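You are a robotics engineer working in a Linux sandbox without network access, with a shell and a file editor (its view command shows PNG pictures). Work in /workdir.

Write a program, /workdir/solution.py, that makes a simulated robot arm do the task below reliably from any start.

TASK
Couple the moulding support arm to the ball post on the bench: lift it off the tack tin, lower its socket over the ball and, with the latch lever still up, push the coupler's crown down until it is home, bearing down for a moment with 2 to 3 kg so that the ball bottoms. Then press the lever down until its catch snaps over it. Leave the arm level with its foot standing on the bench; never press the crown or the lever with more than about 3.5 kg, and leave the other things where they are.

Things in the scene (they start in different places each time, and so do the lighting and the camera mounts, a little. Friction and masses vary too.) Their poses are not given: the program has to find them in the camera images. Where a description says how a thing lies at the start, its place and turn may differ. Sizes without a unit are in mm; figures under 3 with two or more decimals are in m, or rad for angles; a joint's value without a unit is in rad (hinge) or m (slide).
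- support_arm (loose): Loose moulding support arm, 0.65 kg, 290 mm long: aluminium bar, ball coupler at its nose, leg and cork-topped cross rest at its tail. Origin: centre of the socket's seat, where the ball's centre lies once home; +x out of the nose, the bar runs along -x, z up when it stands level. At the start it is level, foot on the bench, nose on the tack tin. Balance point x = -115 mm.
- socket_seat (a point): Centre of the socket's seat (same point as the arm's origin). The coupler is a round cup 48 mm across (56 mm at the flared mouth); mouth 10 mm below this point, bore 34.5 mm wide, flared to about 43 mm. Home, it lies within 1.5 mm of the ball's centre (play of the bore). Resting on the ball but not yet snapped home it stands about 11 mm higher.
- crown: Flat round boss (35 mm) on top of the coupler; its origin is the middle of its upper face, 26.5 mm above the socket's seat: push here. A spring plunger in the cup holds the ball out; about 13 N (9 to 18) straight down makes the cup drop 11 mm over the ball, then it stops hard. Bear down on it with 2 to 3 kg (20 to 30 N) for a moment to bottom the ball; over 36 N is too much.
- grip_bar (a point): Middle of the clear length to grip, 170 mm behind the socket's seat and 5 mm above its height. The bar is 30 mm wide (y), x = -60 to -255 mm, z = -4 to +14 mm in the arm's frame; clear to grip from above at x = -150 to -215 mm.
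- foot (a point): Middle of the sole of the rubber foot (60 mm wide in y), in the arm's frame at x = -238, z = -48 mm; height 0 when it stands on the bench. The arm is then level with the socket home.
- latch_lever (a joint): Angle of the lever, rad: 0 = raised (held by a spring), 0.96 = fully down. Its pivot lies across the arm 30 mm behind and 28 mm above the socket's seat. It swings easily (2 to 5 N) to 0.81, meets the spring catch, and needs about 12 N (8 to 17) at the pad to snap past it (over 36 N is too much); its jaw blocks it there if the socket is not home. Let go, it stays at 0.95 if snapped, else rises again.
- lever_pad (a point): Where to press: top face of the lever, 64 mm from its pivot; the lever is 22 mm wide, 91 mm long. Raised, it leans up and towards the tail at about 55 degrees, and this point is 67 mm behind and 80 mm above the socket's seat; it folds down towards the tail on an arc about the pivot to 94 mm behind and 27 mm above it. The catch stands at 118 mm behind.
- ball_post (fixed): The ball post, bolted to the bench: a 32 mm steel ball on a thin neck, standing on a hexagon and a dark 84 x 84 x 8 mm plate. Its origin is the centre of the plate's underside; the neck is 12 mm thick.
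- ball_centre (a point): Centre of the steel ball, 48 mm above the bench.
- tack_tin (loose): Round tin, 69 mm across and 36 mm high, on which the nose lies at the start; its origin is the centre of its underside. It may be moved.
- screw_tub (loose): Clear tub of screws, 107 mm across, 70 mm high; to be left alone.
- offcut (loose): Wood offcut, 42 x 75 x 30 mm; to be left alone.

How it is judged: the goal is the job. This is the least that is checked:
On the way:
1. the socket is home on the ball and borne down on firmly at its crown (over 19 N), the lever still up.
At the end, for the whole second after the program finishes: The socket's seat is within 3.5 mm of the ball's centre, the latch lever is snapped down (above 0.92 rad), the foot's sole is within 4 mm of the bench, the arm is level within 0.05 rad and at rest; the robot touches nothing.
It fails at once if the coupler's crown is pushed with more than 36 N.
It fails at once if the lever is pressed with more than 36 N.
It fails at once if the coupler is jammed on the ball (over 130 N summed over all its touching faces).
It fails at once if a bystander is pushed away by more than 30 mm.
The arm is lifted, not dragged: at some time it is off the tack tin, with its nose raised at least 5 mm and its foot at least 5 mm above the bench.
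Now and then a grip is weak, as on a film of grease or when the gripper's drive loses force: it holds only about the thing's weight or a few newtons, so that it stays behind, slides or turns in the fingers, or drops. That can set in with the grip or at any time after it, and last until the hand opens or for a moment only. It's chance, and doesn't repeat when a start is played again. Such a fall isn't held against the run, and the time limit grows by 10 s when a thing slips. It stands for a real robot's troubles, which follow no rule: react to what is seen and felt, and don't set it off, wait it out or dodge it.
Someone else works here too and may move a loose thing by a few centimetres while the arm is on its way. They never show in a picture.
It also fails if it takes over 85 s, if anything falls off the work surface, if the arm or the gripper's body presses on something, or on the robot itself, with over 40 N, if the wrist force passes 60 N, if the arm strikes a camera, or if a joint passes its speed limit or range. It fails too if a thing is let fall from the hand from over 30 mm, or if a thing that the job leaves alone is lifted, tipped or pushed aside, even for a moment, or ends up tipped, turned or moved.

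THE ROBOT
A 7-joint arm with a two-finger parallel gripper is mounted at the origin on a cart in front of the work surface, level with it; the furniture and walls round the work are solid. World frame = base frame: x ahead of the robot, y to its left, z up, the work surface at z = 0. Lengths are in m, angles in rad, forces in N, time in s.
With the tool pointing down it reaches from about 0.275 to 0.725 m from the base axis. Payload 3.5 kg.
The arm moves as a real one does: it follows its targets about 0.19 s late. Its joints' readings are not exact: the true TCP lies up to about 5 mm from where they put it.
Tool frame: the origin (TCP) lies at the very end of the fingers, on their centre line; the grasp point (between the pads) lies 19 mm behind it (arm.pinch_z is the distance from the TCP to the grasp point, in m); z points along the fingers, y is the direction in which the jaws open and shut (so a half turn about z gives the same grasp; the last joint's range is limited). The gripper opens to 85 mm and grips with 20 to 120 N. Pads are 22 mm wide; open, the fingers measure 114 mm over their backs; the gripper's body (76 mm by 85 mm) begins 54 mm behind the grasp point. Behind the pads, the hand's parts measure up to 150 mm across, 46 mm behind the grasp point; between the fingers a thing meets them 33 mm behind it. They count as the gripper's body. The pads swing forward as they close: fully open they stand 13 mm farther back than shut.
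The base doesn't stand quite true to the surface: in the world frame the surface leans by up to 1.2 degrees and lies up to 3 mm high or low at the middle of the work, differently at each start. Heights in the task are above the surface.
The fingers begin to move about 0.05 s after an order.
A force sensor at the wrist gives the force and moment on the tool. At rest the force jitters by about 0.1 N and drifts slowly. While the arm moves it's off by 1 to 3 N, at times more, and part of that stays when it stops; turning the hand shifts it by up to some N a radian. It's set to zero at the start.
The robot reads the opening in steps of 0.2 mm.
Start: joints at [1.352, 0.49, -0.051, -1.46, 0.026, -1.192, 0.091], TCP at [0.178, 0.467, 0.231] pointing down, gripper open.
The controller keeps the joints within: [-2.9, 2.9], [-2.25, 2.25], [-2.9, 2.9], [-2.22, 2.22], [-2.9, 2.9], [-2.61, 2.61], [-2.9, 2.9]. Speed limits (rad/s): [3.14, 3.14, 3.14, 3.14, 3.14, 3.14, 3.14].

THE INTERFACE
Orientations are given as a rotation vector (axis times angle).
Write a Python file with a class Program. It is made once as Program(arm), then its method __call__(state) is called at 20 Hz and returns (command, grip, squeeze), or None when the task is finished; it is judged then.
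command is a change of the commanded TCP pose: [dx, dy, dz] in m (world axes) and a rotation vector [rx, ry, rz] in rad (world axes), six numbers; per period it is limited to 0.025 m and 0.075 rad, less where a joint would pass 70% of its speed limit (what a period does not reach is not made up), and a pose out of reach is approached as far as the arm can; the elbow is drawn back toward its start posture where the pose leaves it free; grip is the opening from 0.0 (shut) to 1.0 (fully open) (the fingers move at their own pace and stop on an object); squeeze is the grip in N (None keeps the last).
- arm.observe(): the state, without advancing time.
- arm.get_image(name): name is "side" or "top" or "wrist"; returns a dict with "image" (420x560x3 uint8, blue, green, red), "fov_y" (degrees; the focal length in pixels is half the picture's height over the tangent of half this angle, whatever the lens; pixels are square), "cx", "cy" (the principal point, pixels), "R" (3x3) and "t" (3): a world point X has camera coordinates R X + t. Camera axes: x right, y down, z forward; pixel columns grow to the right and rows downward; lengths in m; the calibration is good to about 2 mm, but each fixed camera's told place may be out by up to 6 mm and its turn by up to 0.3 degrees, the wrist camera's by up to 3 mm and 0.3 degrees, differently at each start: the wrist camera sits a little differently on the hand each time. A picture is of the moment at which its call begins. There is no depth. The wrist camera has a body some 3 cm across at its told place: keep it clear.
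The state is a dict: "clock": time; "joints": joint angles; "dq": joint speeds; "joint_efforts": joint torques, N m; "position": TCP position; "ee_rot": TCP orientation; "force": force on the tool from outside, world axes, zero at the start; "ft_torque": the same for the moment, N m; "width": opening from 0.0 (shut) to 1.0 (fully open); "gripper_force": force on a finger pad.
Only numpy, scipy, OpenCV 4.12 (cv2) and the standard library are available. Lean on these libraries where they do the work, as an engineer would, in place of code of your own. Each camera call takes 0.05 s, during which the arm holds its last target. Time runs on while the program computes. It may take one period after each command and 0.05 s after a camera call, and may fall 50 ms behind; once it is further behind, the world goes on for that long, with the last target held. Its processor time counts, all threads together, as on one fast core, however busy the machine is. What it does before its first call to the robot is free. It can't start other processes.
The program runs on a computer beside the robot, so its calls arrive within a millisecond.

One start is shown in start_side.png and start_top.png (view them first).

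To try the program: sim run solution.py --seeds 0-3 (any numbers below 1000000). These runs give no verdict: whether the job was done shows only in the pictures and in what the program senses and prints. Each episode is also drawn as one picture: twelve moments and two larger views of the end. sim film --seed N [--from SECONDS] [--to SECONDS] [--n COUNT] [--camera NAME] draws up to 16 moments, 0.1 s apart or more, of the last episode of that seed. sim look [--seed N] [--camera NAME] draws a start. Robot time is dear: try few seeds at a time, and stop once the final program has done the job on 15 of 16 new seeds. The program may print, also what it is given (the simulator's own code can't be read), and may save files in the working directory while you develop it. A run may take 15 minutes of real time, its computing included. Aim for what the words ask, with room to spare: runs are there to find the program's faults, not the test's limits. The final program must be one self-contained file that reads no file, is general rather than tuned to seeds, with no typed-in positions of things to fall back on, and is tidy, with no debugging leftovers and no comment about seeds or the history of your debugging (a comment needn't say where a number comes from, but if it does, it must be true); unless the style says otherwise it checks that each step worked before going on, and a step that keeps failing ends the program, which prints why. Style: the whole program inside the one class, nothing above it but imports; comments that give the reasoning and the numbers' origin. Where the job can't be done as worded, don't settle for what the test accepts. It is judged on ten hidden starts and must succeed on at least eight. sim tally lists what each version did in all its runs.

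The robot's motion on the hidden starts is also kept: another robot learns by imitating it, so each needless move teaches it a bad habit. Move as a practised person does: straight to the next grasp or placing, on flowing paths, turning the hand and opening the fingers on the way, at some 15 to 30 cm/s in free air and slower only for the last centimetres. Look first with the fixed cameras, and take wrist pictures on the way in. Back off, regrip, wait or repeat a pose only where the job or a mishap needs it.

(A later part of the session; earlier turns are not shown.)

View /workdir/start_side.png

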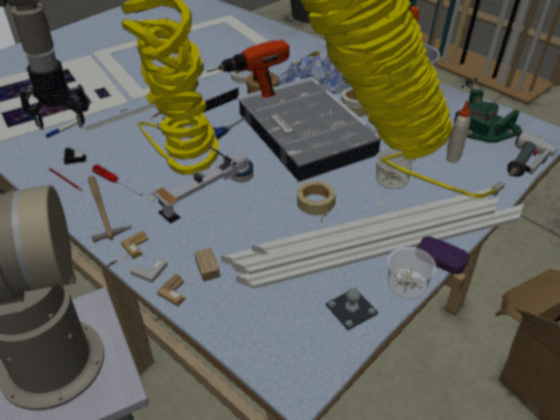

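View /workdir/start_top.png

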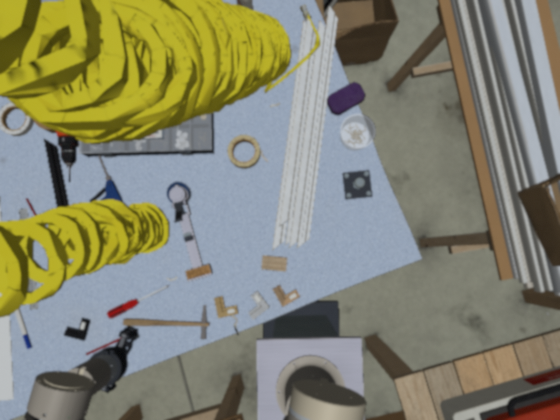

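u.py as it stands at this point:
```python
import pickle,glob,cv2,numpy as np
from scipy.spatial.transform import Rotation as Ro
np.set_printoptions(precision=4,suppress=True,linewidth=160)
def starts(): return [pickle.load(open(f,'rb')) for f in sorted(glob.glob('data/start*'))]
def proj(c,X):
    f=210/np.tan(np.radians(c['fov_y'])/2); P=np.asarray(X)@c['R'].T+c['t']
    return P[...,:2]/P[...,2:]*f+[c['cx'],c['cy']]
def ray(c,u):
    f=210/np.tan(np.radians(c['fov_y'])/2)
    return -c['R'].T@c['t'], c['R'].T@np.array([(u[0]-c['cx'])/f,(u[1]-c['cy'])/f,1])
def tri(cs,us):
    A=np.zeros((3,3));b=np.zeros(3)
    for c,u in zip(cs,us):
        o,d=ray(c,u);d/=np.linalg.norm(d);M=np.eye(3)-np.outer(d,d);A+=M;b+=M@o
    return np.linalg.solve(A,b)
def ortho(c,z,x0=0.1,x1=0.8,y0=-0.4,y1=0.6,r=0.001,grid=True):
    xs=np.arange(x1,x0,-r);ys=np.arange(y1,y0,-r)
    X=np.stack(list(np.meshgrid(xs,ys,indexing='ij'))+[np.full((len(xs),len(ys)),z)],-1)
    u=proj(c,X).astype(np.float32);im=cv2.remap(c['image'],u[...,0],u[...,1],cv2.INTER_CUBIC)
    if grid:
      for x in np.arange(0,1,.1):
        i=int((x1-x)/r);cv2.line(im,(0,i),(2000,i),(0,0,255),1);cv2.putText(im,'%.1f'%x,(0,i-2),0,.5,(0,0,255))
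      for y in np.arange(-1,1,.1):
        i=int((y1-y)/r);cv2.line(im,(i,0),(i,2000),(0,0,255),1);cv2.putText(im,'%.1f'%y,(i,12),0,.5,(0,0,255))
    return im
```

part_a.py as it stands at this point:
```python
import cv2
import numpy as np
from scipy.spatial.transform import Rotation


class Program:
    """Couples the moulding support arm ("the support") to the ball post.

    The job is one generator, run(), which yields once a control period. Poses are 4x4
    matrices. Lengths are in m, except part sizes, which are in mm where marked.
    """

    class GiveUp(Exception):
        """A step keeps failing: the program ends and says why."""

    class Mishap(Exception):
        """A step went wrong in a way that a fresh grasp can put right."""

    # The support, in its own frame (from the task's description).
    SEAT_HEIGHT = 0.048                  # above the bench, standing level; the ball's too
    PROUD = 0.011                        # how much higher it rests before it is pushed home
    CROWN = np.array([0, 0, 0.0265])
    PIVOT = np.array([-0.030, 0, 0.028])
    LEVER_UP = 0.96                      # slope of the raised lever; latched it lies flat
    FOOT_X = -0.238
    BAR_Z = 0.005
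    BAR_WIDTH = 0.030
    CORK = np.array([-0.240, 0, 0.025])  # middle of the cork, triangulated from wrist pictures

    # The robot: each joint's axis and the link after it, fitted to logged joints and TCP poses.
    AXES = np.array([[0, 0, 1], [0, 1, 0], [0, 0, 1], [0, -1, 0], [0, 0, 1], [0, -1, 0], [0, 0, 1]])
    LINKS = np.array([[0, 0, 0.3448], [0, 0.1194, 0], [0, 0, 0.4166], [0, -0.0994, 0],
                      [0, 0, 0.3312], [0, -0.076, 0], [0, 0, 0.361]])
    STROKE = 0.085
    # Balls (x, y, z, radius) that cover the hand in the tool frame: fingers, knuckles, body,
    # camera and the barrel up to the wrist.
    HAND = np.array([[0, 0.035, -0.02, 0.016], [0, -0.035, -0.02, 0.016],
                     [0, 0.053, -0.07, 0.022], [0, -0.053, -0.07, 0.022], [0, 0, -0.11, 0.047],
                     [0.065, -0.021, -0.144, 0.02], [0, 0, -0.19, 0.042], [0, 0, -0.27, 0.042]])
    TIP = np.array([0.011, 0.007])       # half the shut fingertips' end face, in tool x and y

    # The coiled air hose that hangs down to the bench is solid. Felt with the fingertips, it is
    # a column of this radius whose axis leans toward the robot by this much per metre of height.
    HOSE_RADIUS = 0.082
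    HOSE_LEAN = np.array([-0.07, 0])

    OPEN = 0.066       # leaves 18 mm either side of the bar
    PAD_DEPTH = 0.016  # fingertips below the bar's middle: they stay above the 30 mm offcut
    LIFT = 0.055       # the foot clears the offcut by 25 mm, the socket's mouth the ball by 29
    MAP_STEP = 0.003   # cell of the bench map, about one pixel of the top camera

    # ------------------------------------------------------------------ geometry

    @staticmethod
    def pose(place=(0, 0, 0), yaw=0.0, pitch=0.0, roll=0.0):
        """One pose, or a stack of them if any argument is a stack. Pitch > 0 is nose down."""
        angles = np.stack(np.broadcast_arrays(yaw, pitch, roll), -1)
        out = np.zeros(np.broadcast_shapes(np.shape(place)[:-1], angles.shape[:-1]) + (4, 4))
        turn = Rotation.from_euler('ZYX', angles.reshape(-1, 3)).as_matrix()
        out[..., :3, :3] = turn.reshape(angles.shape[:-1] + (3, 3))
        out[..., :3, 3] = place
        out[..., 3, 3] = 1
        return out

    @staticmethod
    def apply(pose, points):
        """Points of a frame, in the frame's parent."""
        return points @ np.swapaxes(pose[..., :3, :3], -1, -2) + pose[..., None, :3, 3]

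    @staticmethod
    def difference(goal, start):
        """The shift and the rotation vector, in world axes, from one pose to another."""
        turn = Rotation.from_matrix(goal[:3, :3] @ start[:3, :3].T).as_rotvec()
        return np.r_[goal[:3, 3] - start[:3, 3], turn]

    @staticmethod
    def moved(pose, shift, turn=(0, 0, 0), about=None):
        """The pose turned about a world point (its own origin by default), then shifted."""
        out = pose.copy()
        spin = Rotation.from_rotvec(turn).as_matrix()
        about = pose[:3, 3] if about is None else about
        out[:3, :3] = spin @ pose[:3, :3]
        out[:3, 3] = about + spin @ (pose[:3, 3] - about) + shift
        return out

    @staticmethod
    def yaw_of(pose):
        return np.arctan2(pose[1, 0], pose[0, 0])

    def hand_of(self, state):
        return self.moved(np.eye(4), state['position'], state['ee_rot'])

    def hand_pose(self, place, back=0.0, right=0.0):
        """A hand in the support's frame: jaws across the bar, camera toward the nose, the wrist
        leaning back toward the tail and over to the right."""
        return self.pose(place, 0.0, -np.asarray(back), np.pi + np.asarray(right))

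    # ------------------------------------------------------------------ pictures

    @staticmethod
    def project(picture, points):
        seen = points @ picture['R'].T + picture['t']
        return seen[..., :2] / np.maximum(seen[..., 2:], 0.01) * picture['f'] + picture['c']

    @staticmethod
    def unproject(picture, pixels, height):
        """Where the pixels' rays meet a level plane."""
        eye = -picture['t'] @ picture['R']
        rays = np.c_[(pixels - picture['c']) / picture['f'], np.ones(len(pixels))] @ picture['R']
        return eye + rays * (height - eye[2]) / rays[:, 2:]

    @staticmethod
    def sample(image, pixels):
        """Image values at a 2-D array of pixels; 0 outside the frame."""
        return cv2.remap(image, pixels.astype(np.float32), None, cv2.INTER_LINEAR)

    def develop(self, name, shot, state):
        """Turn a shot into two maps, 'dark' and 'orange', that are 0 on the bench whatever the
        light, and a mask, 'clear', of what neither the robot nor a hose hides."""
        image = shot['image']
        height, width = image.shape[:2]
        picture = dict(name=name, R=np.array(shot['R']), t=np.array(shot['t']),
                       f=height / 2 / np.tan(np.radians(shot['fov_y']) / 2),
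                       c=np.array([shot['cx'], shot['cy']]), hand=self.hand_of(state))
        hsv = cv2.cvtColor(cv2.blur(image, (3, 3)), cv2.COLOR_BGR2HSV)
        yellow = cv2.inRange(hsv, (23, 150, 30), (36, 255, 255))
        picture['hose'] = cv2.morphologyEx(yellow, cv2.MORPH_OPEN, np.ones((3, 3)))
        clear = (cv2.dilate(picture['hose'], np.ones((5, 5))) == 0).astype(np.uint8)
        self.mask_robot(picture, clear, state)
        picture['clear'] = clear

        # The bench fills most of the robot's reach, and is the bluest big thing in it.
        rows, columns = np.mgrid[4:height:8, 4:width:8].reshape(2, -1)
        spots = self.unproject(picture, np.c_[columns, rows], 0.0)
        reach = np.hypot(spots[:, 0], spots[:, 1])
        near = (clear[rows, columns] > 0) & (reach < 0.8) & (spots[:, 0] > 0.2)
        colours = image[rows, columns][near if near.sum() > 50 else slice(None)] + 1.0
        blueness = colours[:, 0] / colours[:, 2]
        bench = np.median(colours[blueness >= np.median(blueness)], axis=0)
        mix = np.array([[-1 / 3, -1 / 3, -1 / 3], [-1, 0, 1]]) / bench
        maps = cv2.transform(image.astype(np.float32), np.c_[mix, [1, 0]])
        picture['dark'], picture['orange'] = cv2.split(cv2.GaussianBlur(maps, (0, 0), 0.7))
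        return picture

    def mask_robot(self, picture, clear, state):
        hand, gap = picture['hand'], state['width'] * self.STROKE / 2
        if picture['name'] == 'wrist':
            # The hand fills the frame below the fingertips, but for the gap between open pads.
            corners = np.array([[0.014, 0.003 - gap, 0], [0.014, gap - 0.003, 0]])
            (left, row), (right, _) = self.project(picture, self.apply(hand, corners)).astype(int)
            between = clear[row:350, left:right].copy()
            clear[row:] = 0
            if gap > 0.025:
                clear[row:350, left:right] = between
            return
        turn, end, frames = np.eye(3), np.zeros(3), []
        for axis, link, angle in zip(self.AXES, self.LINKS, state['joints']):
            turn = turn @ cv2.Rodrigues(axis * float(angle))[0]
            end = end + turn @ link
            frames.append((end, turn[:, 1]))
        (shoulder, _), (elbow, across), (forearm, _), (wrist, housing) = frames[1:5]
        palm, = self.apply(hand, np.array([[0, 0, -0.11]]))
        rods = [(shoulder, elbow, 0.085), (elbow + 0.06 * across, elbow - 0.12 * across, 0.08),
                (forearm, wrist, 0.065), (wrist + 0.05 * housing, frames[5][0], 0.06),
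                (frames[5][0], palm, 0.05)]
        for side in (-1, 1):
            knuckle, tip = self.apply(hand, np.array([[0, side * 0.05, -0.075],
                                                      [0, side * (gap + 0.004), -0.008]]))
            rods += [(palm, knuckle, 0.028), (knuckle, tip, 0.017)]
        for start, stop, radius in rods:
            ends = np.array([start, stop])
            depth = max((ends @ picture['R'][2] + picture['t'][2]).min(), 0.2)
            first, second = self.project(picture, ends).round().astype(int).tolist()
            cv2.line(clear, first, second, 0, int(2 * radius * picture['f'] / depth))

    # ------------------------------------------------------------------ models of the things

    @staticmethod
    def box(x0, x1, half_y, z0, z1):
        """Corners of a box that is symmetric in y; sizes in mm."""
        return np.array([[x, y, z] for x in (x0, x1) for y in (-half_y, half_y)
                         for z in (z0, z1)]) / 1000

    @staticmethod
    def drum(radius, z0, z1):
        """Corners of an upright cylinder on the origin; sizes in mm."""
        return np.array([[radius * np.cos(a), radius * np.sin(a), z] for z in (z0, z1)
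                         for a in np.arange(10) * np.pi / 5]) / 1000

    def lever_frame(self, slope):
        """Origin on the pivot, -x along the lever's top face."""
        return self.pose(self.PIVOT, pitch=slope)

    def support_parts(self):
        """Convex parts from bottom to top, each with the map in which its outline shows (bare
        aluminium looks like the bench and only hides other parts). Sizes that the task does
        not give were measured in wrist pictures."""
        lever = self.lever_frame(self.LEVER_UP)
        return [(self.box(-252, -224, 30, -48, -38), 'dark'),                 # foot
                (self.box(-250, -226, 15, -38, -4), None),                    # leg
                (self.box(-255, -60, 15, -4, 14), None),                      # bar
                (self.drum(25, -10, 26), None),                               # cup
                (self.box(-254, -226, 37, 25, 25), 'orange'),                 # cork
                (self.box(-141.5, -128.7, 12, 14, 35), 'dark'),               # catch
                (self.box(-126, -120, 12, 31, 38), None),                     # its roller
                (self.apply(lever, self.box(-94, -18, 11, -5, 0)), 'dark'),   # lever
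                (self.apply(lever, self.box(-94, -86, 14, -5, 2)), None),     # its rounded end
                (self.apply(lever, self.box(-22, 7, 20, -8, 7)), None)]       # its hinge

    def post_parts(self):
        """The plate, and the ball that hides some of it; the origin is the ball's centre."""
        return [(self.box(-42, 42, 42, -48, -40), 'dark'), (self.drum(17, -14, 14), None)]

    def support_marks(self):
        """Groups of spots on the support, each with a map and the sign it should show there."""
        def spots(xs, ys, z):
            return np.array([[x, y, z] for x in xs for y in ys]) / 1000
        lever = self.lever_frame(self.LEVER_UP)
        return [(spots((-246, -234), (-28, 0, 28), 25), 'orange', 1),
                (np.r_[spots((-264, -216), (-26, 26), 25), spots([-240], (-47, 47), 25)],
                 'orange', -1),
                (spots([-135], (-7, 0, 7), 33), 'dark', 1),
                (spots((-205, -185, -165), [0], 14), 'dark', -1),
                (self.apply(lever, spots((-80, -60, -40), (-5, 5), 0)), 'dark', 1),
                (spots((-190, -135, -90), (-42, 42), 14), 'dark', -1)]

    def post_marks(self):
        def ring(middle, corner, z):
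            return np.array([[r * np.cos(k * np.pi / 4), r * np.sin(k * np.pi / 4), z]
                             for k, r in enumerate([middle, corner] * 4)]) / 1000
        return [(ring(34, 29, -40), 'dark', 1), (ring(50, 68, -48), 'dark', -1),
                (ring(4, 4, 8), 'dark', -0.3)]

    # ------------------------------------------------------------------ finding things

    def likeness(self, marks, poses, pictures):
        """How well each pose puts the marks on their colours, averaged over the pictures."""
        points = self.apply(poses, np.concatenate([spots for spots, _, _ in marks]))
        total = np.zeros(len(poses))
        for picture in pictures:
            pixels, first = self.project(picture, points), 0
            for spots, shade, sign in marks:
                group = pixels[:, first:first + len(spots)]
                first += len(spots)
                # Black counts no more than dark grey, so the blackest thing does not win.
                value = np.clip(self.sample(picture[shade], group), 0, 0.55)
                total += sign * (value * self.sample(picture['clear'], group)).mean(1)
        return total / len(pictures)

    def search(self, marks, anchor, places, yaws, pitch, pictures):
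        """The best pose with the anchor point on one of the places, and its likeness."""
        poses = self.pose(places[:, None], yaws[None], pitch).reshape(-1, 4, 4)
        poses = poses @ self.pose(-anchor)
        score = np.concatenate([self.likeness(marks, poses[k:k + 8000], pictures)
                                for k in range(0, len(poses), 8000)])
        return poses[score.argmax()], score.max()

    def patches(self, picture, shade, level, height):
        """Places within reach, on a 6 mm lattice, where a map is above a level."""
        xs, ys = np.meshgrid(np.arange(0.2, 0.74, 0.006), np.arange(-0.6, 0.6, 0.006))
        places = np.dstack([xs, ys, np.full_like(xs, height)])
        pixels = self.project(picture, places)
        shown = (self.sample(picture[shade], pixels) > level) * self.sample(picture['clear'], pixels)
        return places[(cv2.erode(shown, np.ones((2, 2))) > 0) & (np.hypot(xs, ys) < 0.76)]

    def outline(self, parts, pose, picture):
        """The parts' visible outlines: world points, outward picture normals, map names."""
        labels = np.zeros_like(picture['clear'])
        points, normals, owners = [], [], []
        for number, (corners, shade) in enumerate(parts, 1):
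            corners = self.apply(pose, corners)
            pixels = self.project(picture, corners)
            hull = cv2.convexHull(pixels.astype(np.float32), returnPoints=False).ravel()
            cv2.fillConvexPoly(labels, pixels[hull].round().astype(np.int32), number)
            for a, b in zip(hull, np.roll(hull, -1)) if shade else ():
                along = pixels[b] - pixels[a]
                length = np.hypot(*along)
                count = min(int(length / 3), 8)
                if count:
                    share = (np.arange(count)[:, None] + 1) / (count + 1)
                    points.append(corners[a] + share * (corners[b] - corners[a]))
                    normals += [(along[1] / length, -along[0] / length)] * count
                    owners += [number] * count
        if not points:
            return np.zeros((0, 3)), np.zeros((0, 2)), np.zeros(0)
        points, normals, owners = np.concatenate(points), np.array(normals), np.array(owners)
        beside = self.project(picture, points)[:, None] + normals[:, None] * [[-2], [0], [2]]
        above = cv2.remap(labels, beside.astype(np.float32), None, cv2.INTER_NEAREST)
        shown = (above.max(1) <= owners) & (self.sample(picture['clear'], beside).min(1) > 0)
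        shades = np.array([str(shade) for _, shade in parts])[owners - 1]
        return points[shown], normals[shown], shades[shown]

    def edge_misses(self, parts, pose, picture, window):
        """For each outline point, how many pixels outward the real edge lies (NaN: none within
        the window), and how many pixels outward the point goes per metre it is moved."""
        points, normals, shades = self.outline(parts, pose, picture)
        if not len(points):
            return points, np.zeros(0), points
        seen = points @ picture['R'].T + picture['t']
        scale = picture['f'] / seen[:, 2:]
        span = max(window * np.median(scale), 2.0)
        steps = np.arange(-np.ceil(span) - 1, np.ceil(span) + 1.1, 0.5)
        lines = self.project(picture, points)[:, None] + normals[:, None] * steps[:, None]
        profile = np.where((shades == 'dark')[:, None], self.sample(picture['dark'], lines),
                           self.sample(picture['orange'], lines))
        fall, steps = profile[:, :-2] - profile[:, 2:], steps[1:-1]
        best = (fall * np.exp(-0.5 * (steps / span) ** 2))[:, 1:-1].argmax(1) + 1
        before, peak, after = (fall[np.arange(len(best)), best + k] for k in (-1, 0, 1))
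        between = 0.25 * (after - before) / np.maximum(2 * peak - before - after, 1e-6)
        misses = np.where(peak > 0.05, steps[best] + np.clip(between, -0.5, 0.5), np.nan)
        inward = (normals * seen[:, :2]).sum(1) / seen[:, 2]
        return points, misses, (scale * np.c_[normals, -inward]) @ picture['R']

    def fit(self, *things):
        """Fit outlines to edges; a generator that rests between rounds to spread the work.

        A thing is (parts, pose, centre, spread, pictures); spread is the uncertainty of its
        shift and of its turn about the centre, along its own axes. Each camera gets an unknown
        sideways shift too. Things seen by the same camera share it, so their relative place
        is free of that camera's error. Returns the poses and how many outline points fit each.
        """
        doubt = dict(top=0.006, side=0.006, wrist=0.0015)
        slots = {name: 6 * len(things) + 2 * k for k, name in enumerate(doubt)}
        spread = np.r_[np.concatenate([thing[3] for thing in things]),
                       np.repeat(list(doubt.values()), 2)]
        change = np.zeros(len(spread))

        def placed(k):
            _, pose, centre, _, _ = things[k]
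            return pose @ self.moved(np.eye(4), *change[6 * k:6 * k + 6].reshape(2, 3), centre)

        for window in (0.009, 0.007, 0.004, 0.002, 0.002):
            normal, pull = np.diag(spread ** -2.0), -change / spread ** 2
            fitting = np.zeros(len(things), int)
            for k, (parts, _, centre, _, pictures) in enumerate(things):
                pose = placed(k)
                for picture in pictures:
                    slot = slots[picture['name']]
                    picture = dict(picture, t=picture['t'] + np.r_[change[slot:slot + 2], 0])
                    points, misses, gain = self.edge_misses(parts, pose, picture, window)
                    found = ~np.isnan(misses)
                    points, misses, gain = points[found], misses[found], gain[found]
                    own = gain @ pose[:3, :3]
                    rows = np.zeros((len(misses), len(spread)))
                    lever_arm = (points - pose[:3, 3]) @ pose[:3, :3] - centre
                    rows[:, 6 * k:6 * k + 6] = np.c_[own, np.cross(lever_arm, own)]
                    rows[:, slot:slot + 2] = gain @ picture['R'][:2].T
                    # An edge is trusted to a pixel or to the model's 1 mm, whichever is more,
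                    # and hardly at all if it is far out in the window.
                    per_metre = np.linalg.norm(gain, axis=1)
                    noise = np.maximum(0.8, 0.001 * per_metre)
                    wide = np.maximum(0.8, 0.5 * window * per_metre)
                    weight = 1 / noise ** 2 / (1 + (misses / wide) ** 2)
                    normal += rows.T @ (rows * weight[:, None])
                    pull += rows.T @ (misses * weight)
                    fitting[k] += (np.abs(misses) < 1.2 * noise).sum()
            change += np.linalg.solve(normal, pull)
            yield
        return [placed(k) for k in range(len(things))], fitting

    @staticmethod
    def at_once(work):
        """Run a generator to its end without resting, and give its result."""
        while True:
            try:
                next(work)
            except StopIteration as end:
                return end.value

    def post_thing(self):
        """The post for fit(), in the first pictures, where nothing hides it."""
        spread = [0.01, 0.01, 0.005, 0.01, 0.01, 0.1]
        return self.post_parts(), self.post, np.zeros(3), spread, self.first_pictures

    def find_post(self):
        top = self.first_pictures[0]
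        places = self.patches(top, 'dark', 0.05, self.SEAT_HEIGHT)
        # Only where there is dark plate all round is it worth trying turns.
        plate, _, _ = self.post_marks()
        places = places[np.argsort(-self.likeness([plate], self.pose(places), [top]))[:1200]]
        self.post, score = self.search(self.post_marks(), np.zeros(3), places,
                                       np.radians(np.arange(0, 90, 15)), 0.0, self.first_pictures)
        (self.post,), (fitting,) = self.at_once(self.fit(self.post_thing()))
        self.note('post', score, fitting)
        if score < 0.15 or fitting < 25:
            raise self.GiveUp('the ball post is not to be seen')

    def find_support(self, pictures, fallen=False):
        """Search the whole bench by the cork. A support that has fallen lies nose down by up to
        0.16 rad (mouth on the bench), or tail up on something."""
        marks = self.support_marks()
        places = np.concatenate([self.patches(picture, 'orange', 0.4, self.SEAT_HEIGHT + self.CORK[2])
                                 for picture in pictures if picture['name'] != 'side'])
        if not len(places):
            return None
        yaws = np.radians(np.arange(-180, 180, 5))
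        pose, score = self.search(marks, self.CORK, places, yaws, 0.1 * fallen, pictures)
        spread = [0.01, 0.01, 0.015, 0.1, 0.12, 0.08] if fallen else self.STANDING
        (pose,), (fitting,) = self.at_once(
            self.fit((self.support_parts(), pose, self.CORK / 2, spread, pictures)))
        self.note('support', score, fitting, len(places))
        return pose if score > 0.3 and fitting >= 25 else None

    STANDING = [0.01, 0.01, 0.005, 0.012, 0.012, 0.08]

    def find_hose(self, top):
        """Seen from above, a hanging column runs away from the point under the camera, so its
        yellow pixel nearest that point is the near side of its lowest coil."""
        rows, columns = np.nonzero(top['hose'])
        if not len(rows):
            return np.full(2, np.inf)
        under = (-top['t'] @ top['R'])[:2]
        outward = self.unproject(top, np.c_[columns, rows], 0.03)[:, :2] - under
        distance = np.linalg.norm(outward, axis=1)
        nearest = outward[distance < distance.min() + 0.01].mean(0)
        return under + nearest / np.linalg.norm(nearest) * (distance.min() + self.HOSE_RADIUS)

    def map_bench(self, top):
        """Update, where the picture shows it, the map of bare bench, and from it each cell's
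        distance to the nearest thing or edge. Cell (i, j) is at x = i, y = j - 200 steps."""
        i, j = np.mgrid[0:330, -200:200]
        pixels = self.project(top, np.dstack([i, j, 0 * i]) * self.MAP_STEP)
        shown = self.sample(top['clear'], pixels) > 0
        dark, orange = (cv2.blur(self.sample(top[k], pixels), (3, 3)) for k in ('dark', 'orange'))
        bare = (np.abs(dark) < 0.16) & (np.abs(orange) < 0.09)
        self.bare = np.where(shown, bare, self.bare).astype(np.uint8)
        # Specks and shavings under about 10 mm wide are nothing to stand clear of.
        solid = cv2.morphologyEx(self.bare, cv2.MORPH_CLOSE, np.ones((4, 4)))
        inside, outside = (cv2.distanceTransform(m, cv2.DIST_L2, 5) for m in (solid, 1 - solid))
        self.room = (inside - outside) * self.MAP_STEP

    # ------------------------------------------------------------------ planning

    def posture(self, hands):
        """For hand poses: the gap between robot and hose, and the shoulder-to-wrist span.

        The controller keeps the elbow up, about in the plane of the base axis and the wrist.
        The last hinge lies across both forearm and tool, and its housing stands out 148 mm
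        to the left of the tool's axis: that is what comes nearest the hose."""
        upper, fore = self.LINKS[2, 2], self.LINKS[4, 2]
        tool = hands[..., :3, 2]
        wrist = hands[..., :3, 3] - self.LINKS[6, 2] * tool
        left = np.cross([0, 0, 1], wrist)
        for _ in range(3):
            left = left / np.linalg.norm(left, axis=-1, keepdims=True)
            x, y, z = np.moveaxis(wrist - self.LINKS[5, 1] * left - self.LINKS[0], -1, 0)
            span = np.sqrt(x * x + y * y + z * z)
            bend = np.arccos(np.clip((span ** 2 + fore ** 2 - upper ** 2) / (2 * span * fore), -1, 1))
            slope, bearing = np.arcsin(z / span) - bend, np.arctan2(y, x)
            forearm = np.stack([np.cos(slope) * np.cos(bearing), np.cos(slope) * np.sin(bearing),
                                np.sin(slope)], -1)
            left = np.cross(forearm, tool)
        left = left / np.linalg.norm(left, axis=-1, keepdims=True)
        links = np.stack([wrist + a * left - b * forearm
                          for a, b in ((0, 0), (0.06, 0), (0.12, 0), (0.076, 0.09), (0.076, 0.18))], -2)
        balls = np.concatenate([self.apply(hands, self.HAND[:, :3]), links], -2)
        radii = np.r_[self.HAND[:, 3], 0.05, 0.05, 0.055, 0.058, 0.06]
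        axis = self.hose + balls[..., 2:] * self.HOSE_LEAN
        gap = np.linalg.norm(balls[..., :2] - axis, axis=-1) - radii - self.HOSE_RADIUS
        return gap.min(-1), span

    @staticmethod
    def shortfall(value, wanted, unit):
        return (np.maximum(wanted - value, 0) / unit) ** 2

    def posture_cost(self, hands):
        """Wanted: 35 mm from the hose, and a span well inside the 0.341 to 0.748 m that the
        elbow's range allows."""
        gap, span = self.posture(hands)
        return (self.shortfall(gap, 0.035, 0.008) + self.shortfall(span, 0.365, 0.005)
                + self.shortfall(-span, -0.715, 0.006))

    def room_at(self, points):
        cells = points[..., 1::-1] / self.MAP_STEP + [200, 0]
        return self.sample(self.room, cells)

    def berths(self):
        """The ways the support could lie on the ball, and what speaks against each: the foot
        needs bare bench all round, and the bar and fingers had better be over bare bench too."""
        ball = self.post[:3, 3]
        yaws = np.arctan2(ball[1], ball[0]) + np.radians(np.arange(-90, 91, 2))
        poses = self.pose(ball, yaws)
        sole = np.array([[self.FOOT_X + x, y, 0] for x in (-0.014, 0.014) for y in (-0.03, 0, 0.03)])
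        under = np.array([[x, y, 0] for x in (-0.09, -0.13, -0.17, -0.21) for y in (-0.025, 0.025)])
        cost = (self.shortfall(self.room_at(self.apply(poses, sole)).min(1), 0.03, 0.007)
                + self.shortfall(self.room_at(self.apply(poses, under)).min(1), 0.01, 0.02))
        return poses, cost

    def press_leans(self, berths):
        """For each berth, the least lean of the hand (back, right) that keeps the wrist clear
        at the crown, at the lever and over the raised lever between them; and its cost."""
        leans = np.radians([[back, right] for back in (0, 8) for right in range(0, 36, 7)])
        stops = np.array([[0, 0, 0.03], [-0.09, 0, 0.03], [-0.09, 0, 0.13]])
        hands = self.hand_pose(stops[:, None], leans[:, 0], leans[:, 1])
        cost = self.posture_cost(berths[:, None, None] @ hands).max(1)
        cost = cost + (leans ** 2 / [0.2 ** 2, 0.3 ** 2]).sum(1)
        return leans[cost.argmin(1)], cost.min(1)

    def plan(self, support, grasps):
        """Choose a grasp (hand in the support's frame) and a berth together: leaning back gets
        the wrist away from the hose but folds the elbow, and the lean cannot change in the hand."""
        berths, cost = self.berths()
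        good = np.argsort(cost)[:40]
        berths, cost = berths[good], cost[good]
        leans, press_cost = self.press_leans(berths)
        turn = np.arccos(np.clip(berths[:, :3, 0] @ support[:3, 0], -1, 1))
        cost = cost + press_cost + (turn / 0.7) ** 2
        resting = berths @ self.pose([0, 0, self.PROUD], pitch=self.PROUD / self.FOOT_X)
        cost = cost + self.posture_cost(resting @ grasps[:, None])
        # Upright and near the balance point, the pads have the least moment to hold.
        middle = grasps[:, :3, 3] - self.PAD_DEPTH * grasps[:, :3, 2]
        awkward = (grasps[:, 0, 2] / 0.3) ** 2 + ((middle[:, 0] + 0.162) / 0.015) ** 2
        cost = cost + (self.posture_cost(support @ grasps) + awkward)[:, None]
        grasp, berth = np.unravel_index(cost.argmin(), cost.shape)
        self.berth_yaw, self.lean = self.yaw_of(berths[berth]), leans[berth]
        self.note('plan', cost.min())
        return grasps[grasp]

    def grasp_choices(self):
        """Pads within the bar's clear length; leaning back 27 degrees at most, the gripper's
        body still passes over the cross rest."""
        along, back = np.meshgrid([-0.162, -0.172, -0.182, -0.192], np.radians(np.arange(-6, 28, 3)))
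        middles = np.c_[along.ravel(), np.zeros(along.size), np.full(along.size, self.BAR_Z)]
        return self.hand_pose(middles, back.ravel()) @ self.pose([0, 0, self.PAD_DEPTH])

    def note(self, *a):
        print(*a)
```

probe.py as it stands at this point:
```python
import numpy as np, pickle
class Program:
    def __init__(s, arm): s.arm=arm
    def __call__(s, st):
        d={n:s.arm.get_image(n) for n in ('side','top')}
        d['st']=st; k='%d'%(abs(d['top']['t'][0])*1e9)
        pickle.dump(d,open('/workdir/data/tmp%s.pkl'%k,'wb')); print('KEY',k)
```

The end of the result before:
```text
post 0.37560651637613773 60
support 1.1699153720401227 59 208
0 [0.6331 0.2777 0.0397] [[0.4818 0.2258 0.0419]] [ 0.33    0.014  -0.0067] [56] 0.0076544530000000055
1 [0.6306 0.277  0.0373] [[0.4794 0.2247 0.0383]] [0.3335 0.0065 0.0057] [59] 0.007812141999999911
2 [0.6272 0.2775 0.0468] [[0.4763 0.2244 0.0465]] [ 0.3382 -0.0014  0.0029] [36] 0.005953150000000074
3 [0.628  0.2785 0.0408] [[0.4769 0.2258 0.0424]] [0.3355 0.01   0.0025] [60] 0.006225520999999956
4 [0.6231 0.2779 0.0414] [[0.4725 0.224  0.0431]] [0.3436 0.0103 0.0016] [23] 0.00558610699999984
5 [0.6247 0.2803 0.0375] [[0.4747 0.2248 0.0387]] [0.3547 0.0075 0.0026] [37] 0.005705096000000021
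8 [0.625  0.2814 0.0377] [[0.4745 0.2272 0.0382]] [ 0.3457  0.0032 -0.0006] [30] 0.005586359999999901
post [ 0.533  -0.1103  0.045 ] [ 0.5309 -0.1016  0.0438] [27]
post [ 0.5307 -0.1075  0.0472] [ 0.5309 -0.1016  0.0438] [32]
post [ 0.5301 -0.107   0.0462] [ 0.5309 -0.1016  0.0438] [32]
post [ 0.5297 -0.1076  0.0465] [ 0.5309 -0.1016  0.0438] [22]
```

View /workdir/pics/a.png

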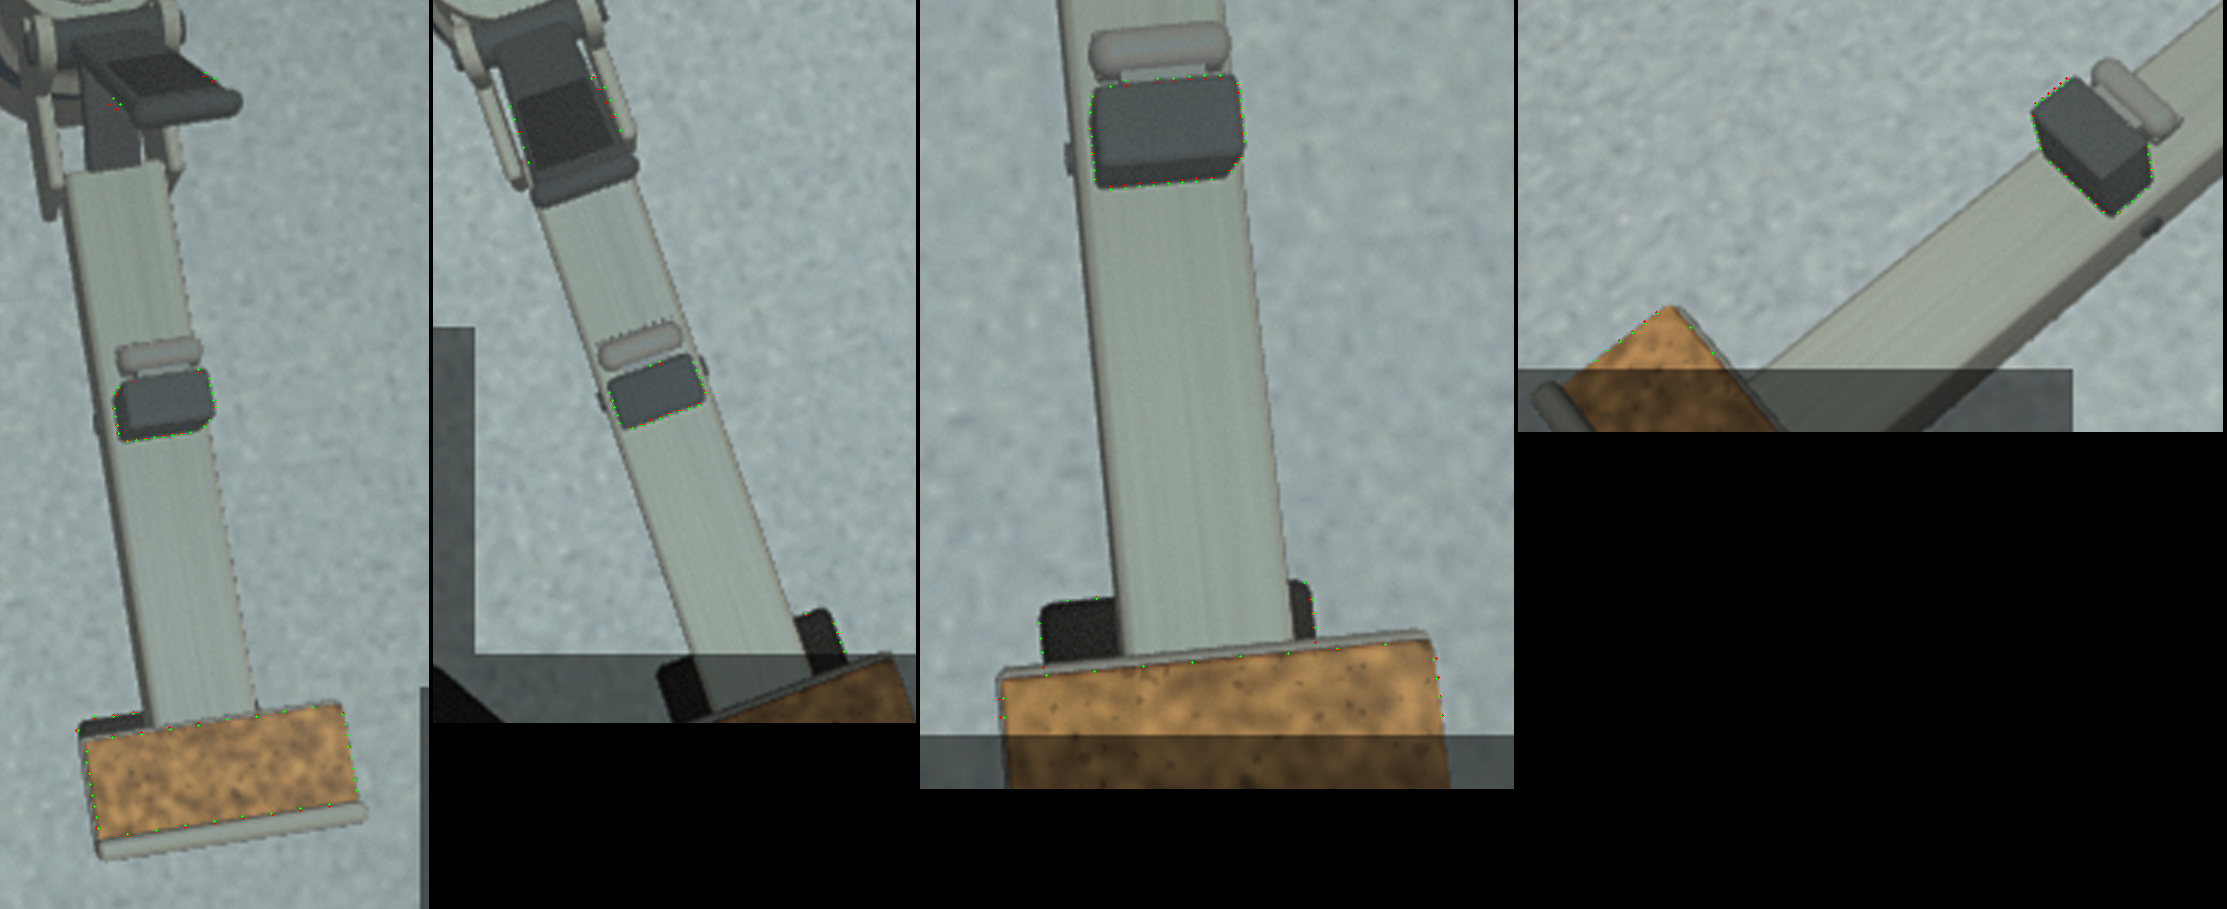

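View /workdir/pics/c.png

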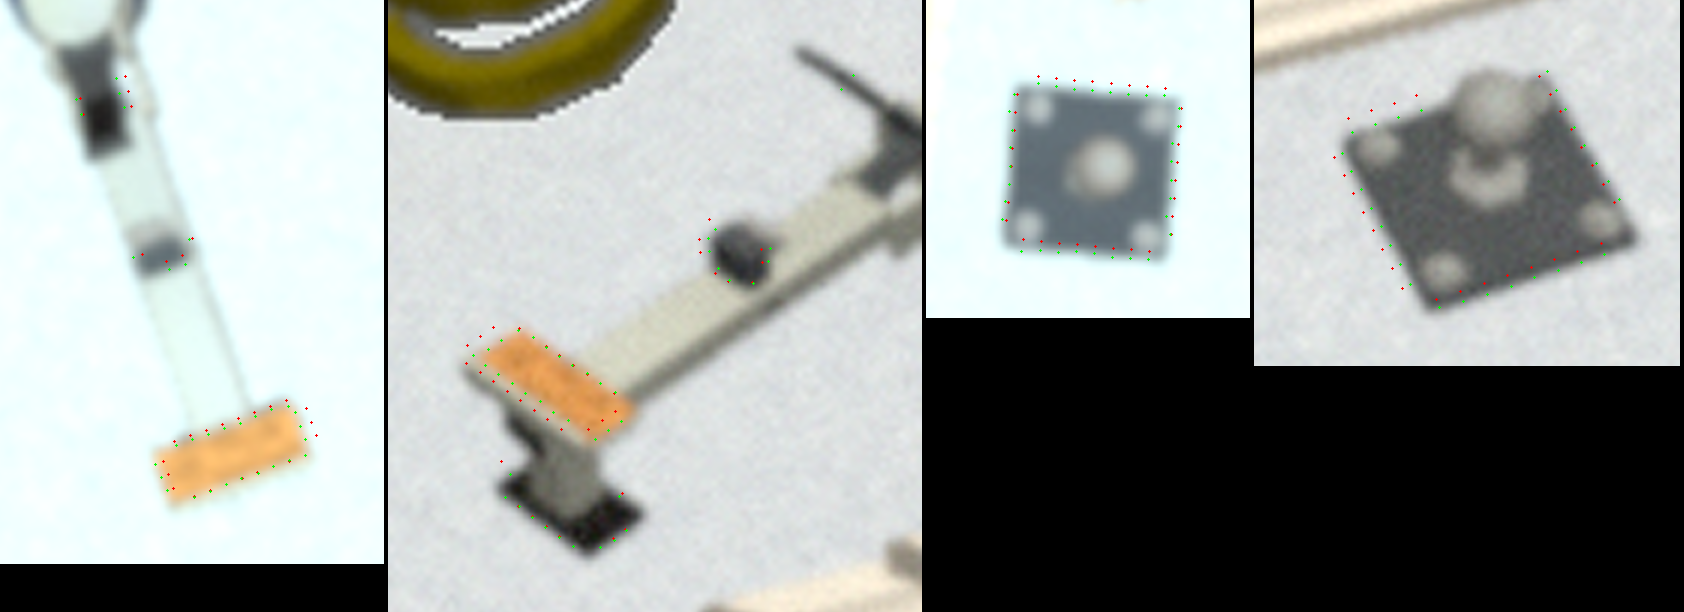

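```bash
cd /workdir; python3 - <<'E'
s=open('part_a.py').read()
s=s.replace("""(self.apply(lever, self.box(-94, -18, 11, -5, 0)), 'dark'),   # lever
                (self.apply(lever, self.box(-94, -86, 14, -5, 2)), None),     # its rounded end
                (self.apply(lever, self.box(-22, 7, 20, -8, 7)), None)]       # its hinge""",
"""(self.apply(lever, self.box(-90, 0, 11, -5, 0)), 'dark'),     # lever
                (self.apply(lever, self.box(-93.5, -88, 13, -4.5, 1)), 'dark'),  # its end
                (self.apply(lever, self.box(-10, 7, 20, -8, 7)), None)]       # its hinge""")
s=s.replace("min(int(length / 3), 8)","min(int(length / 2), 10)")
s=s.replace("Fit outlines to edges; a generator that rests between rounds to spread the work.","Fit the things' outlines to the edges in their pictures.")
s=s.replace("            change += np.linalg.solve(normal, pull)\n            yield\n","            change += np.linalg.solve(normal, pull)\n")
i=s.index("    @staticmethod\n    def at_once");j=s.index("    def post_thing");s=s[:i]+s[j:]
s=s.replace("self.at_once(self.fit(self.post_thing()))","self.fit(self.post_thing())")
s=s.replace("""self.at_once(
            self.fit((self.support_parts(), pose, self.CORK / 2, spread, pictures)))""","self.fit((self.support_parts(), pose, self.CORK / 2, spread, pictures))")
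open('part_a.py','w').write(s)
E
cat > part_b.py <<'E'

    # ------------------------------------------------------------------ moving

    def __init__(self, arm):
        self.arm = arm
        self.job = self.run()
        self.target = None
        self.velocity = np.zeros(6)
        self.opening, self.squeeze = self.OPEN, 110.0
        self.bare = 0

    def __call__(self, state):
        self.state, self.hand = state, self.hand_of(state)
        if self.target is None:
            self.target, self.sent, self.stepped = self.hand, self.hand, state['clock']
        try:
            next(self.job)
        except StopIteration:
            return None
        except self.GiveUp as reason:
            print('Stopped:', reason)
            return None
        step = self.difference(self.target, self.sent)
        step /= max(1, np.linalg.norm(step[:3]) / 0.0245, np.linalg.norm(step[3:]) / 0.06)
        self.sent = self.moved(self.sent, step[:3], step[3:])
        return step, self.opening / self.STROKE, self.squeeze

    def look(self, name):
        state = self.arm.observe()
        return self.develop(name, self.arm.get_image(name), state)

    def steer(self, goal, speed, onward=0.0):
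        now = self.arm.observe()['clock']
        period, self.stepped = np.clip(now - self.stepped, 0.05, 0.1), now
        scale = np.repeat([1, 0.25], 3)
        way = self.difference(goal, self.target) * scale
        left = np.linalg.norm(way)
        if left < max(np.linalg.norm(self.velocity) * period, 0.001) and left < 0.004:
            self.target, self.velocity = goal, way / period
            return 0.0
        wanted = way / left * min(speed, np.sqrt(2 * 0.55 * left + onward ** 2), left / period)
        change = wanted - self.velocity
        self.velocity = self.velocity + change / max(1, np.linalg.norm(change) / (0.9 * period))
        step = self.velocity * period / scale
        self.target = self.moved(self.target, step[:3], step[3:])
        return np.linalg.norm(way - self.velocity * period)

    def travel(self, goal, speed, within=0.0, onward=0.0, watch=None):
        while True:
            if watch:
                watch()
            left = self.steer(goal() if callable(goal) else goal, speed, onward)
            yield
            if left <= within:
                return

    def nudge(self, shift, turn=(0, 0, 0), about=None):
        self.target = self.moved(self.target, shift, turn, about)
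        self.velocity, self.stepped = np.r_[shift, 0, 0, 0] / 0.05, self.state['clock']

    def pause(self, seconds):
        self.velocity = np.zeros(6)
        for _ in range(round(seconds / 0.05)):
            yield

    def bend(self, start, goal):
        middle = self.moved(start, *(self.difference(goal, start) / 2).reshape(2, 3))
        outward = np.r_[middle[:2, 3], 0] / np.hypot(*middle[:2, 3])
        for push in np.arange(0, 0.13, 0.01):
            via = self.moved(middle, outward * push)
            if self.posture(via)[1] > 0.375:
                break
        return via

    def cross(self, goal, within, onward, watch=None):
        end = goal() if callable(goal) else goal
        distance = np.linalg.norm(end[:3, 3] - self.target[:3, 3])
        yield from self.travel(self.bend(self.target, end), 0.26, distance / 4, 0.26, watch)
        yield from self.travel(goal, 0.26, within, onward, watch)

    def track(self):
        now = self.state['clock']
        if now < self.looked + 0.3 or np.linalg.norm((self.support @ self.grasp - self.hand)[:3, 3]) > 0.22:
            return
        if np.linalg.norm((self.support @ self.grasp - self.hand)[:3, 3]) < 0.035:
            return
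        self.looked = now
        picture, marks = self.look('wrist'), self.support_marks()
        centre = np.array([-0.15, 0, 0])
        offsets = np.mgrid[-12:13, -12:13, 0:1].reshape(3, -1).T * 0.0045
        poses = self.support @ self.pose(offsets[:, None] + centre, np.radians(np.arange(-20, 21, 4))) @ self.pose(-centre)
        poses = poses.reshape(-1, 4, 4)
        scores = self.likeness(marks, poses, [picture])
        shifted = scores.max() > scores[len(scores) // 2] + 0.25
        start, views = (poses[scores.argmax()], [picture]) if shifted else (self.support, self.views[-2:] + [picture])
        (pose,), (fitting,) = self.fit((self.support_parts(), start, centre, self.STANDING, views))
        score = self.likeness(marks, pose[None], [picture])[0]
        self.note('track', scores.max(), scores[len(scores) // 2], score, fitting, (self.apply(pose, centre[None]) - self.apply(self.support, centre[None])) * 1000, self.yaw_of(pose))
        if score > 0.4 and fitting >= 25:
            self.support, self.views = pose, views
            if shifted:
                self.grasp = self.plan(self.support, self.grasp_choices())

    def take_hold(self):
        self.grasp = self.plan(self.support, self.grasp_choices())
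        self.views, self.looked = [], 0
        back = self.pose([0, 0, -0.08])
        yield from self.cross(lambda: self.support @ self.grasp @ back, 0.03, 0.1, self.track)
        self.note('descend')
        yield from self.travel(lambda: self.support @ self.grasp, 0.12, watch=self.track)
        yield from self.pause(0.1)
        self.opening = 0
        self.note('close')
        self.map_bench(self.look('top'))
        self.plan(self.support, self.grasp[None])
        for _ in range(14):
            yield
        self.note('closed', self.state['width'] * 85, (np.linalg.inv(self.support @ self.grasp) @ self.hand)[:3, 3] * 1000)
        grasp = self.grasp.copy()
        grasp[[0, 2], 3] = (np.linalg.inv(self.support) @ self.hand)[[0, 2], 3]
        self.held = np.linalg.inv(grasp)

    def over_ball(self, height, pitch=-0.025):
        return self.pose(self.post[:3, 3] + [0, 0, height], self.berth_yaw, pitch) @ np.linalg.inv(self.held)

    def carry(self):
        self.look('wrist')
        yield from self.travel(self.moved(self.target, [0, 0, self.LIFT]), 0.15, 0.018, 0.12)
        self.note('carry')
        yield from self.cross(self.over_ball(self.LIFT), 0.03, 0.03)
        pictures = []
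        for name in ('side', 'top', 'wrist'):
            pictures.append(self.look(name))
            self.steer(self.over_ball(self.LIFT), 0.2)
            yield
        for k, p in enumerate(pictures):
            pictures[k] = dict(p, R=p['R'] @ p['hand'][:3, :3], t=p['R'] @ p['hand'][:3, 3] + p['t'])
        (held, post), fitting = self.fit((self.support_parts(), self.held, np.array([-0.162, 0, 0.005]), [0.003, 0.001, 0.003, 0.01, 0.03, 0.012], pictures), self.post_thing())
        self.note('sight', fitting, self.difference(held, self.held) * 1000, (post - self.post)[:3, 3] * 1000)
        self.held, self.post = held, post

    def lower(self):
        yield from self.travel(self.over_ball(0.034), 0.06, 0.003, 0.02)
        self.note('lower')
        zero = None
        for k in range(80):
            if k == 5:
                zero = self.state['force']
            f = self.state['force'] - zero if k >= 5 else np.zeros(3)
            side = np.sign(f[:2]) * np.maximum(np.abs(f[:2]) - 1.5, 0) * 0.0001
            self.nudge(np.r_[side, -0.001 * np.clip(1 - f[2] / 4, -0.5, 1)])
            yield
            if f[2] > 3.5:
                break
        self.note('touch', ((self.hand @ self.held) - self.post)[:3, 3] * 1000)
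        for k in range(40):
            f = self.state['force'] - zero
            seat = self.target @ self.held
            self.nudge(np.zeros(3), -0.002 * seat[:3, 1], seat[:3, 3])
            yield
            if f[2] > 7:
                break
        self.note('foot', ((self.hand @ self.held) - self.post)[:3, 3] * 1000, Rotation.from_matrix((self.hand @ self.held)[:3, :3]).as_euler('ZYX'))
        yield from self.pause(0.2)
        self.support = self.hand @ self.held
        self.opening = 0.055
        yield from self.pause(0.35)

    def fingertip(self, point, edge=0.0):
        back, right = self.lean
        hand = self.hand_pose(point, back, right)
        low = np.array([-self.TIP[0] * max(edge, min(back / 0.1, 1)), self.TIP[1] * min(right / 0.1, 1), 0])
        return self.support @ hand @ self.pose(-low)

    def press(self, force, hold):
        zero, held = self.state['force'], 0
        for k in range(140):
            f = (self.state['force'] - zero)[2]
            self.nudge(np.array([0, 0, -0.05 * np.clip((force - f) * 0.0005, -0.01, 0.012)]))
            yield
            held += f > force - 2.5
            if held >= hold:
                break

    def run(self):
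        self.first_pictures = [self.look('top'), self.look('side')]
        self.find_post()
        self.support = self.find_support(self.first_pictures)
        self.hose = self.find_hose(self.first_pictures[0])
        self.map_bench(self.first_pictures[0])
        yield from self.take_hold()
        yield from self.carry()
        yield from self.lower()
        self.note('leave')
        yield from self.travel(self.target @ self.pose([0, 0, -0.09]), 0.25, 0.04, 0.25)
        self.opening = 0
        yield from self.travel(self.fingertip([-0.11, 0, 0.14]), 0.25, 0.025, 0.2)
        self.look('wrist')
        yield from self.travel(self.fingertip([-0.02, 0, 0.13]), 0.2, 0.035, 0.2)
        yield from self.travel(self.fingertip(self.CROWN + [0, 0, 0.04]), 0.2, 0.02, 0.1)
        yield from self.travel(self.fingertip(self.CROWN + [0, 0, 0.007]), 0.1)
        yield from self.pause(0.15)
        self.note('crown')
        yield from self.press(25, 8)
        self.note('home', (np.linalg.inv(self.fingertip(self.CROWN)) @ self.hand)[:3, 3] * 1000)
        self.look('wrist')
        seat = self.support[:3, 3] + [0, 0, (self.hand - self.fingertip(self.CROWN))[2, 3]]
        self.support = self.pose(seat, self.yaw_of(self.support))
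        yield from self.travel(self.fingertip(self.CROWN + [0, 0, 0.035]), 0.12, 0.015, 0.12)
        for slope in np.radians([70, 55, 43, 31, 20]):
            point = self.apply(self.lever_frame(slope), np.array([[-0.068, 0, 0]]))[0]
            yield from self.travel(self.fingertip(point, 1.0), 0.07, 0.008, 0.05)
        yield from self.travel(self.fingertip(self.PIVOT + [-0.068, 0, 0.017], 1.0), 0.04)
        self.note('lever')
        yield from self.press(21, 3)
        self.note('latched', (self.hand - self.fingertip(self.PIVOT + [-0.068, 0, 0], 1.0))[:3, 3] * 1000)
        yield from self.travel(self.moved(self.target, [0, 0, 0.08]), 0.2)
        for n in ('wrist', 'side', 'top'):
            self.look(n)
E
cat > devtail.py <<'E'


import pickle, os
_Base = Program
class Program(_Base):
    def __init__(s, arm):
        _Base.__init__(s, arm); s.L=[]; s.I=[]; s.N=[]; s.key=None
    def note(s,*a):
        np.set_printoptions(precision=3,suppress=True,linewidth=200)
        t=s.arm.observe()['clock']; s.N.append((t,)+a); print('%.2f'%t,*[('%.3f'%x if isinstance(x,float) else x) for x in a])
    def develop(s,name,shot,state):
        s.I.append((name,shot,state,getattr(s,'support',None),getattr(s,'held',None)))
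        if s.key is None: s.key='%d'%(abs(shot['t'][0])*1e9); print('KEY',s.key)
        return _Base.develop(s,name,shot,state)
    def dump(s): pickle.dump((s.L,s.I,s.N,getattr(s,'hose',None)),open('/workdir/data/tmp%s.pkl'%s.key,'wb'))
    def __call__(s,st):
        r=_Base.__call__(s,st); s.L.append((st,s.target,s.opening))
        if r is None: s.dump()
        else: pickle.dump((st,s.target,s.opening),open('/workdir/data/tmp%s.log'%s.key,'ab'))
        return r
E
cat > go.sh <<'E'
# usage: go.sh seeds [extra tail]
cat part_a.py part_b.py devtail.py $2 > dev.py; rm -f data/tmp*
sim run dev.py --seeds $1 > out.txt; python3 - <<'P'
import re,os
for s,k in re.findall(r'seed (\d+): (?:ran|stopped).*?KEY (\d+)',open('out.txt').read(),re.S):
    for e in ('pkl','log'):
        if os.path.exists('data/tmp%s.%s'%(k,e)): os.rename('data/tmp%s.%s'%(k,e),'data/run%s.%s'%(s,e))
P
grep -v KEY out.txt
E
cat > sig.py <<'E'
import sys
from u import *
def load(seed):
    f=open('data/run%s.log'%seed,'rb');L=[]
    while True:
        try:L.append(pickle.load(f))
        except EOFError:return L
if __name__=='__main__':
  L=load(sys.argv[1]);a,b=map(float,sys.argv[2:4]);k=int(sys.argv[4]) if len(sys.argv)>4 else 1
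  np.set_printoptions(formatter={'float':lambda x:'%6.2f'%x})
  for st,T,o in [l for l in L if a<=l[0]['clock']<=b][::k]:
    print('%5.2f'%st['clock'],(st['position']*1000).round(1),(T[:3,3]-st['position'])*1000,'F',st['force'],'M',st['ft_torque'],'w %.1f %.0f'%(st['width']*85,st['gripper_force']))
E
bash go.sh 12
```

```text
seed 12: ran (23.02 s, 0.07 s of it while the program computed)
  peaks (forces smoothed over 0.04 s; joint_speed as a share of its limit): {'wrist_N': 29.71, 'joint_speed': 0.24}
  printed:
    0.10 post 0.450 76
    0.17 support 1.360 104 198
    0.17 plan 0.001
    1.57 track 0.535 0.301 0.529 52 [[ 4.224 -9.684 -5.322]] -0.421
    1.88 track 1.085 1.080 1.093 130 [[-1.184 -0.732  4.384]] -0.435
    2.17 track 1.084 1.055 1.067 235 [[0.704 4.659 0.696]] -0.427
    2.27 descend
    2.48 track 1.084 1.080 1.085 289 [[0.77  3.092 1.212]] -0.419
    2.77 track 0.893 0.672 0.727 278 [[-1.089  0.157 -0.249]] -0.419
    3.17 close
    3.23 plan 0.001
    3.92 closed 28.078 [ 1.614 -2.687 -6.502]
    4.22 carry
    5.92 sight [65 76] [ -0.366  -3.842   5.11   -1.277 -27.252 -20.76 ] [-2.639 -8.641  6.63 ]
    6.22 lower
    8.57 touch [1.627 3.804 5.089]
    9.18 foot [1.469 3.974 4.592] [-0.432 -0.055  0.   ]
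    9.72 leave
    11.78 crown
    15.47 home [ 3.247 -2.668  7.455]
    17.68 lever
    20.98 latched [ 2.121  3.124 -2.851]
seed 12 drawn, picture: /workdir/pics/film_57_12.png
1 run
```

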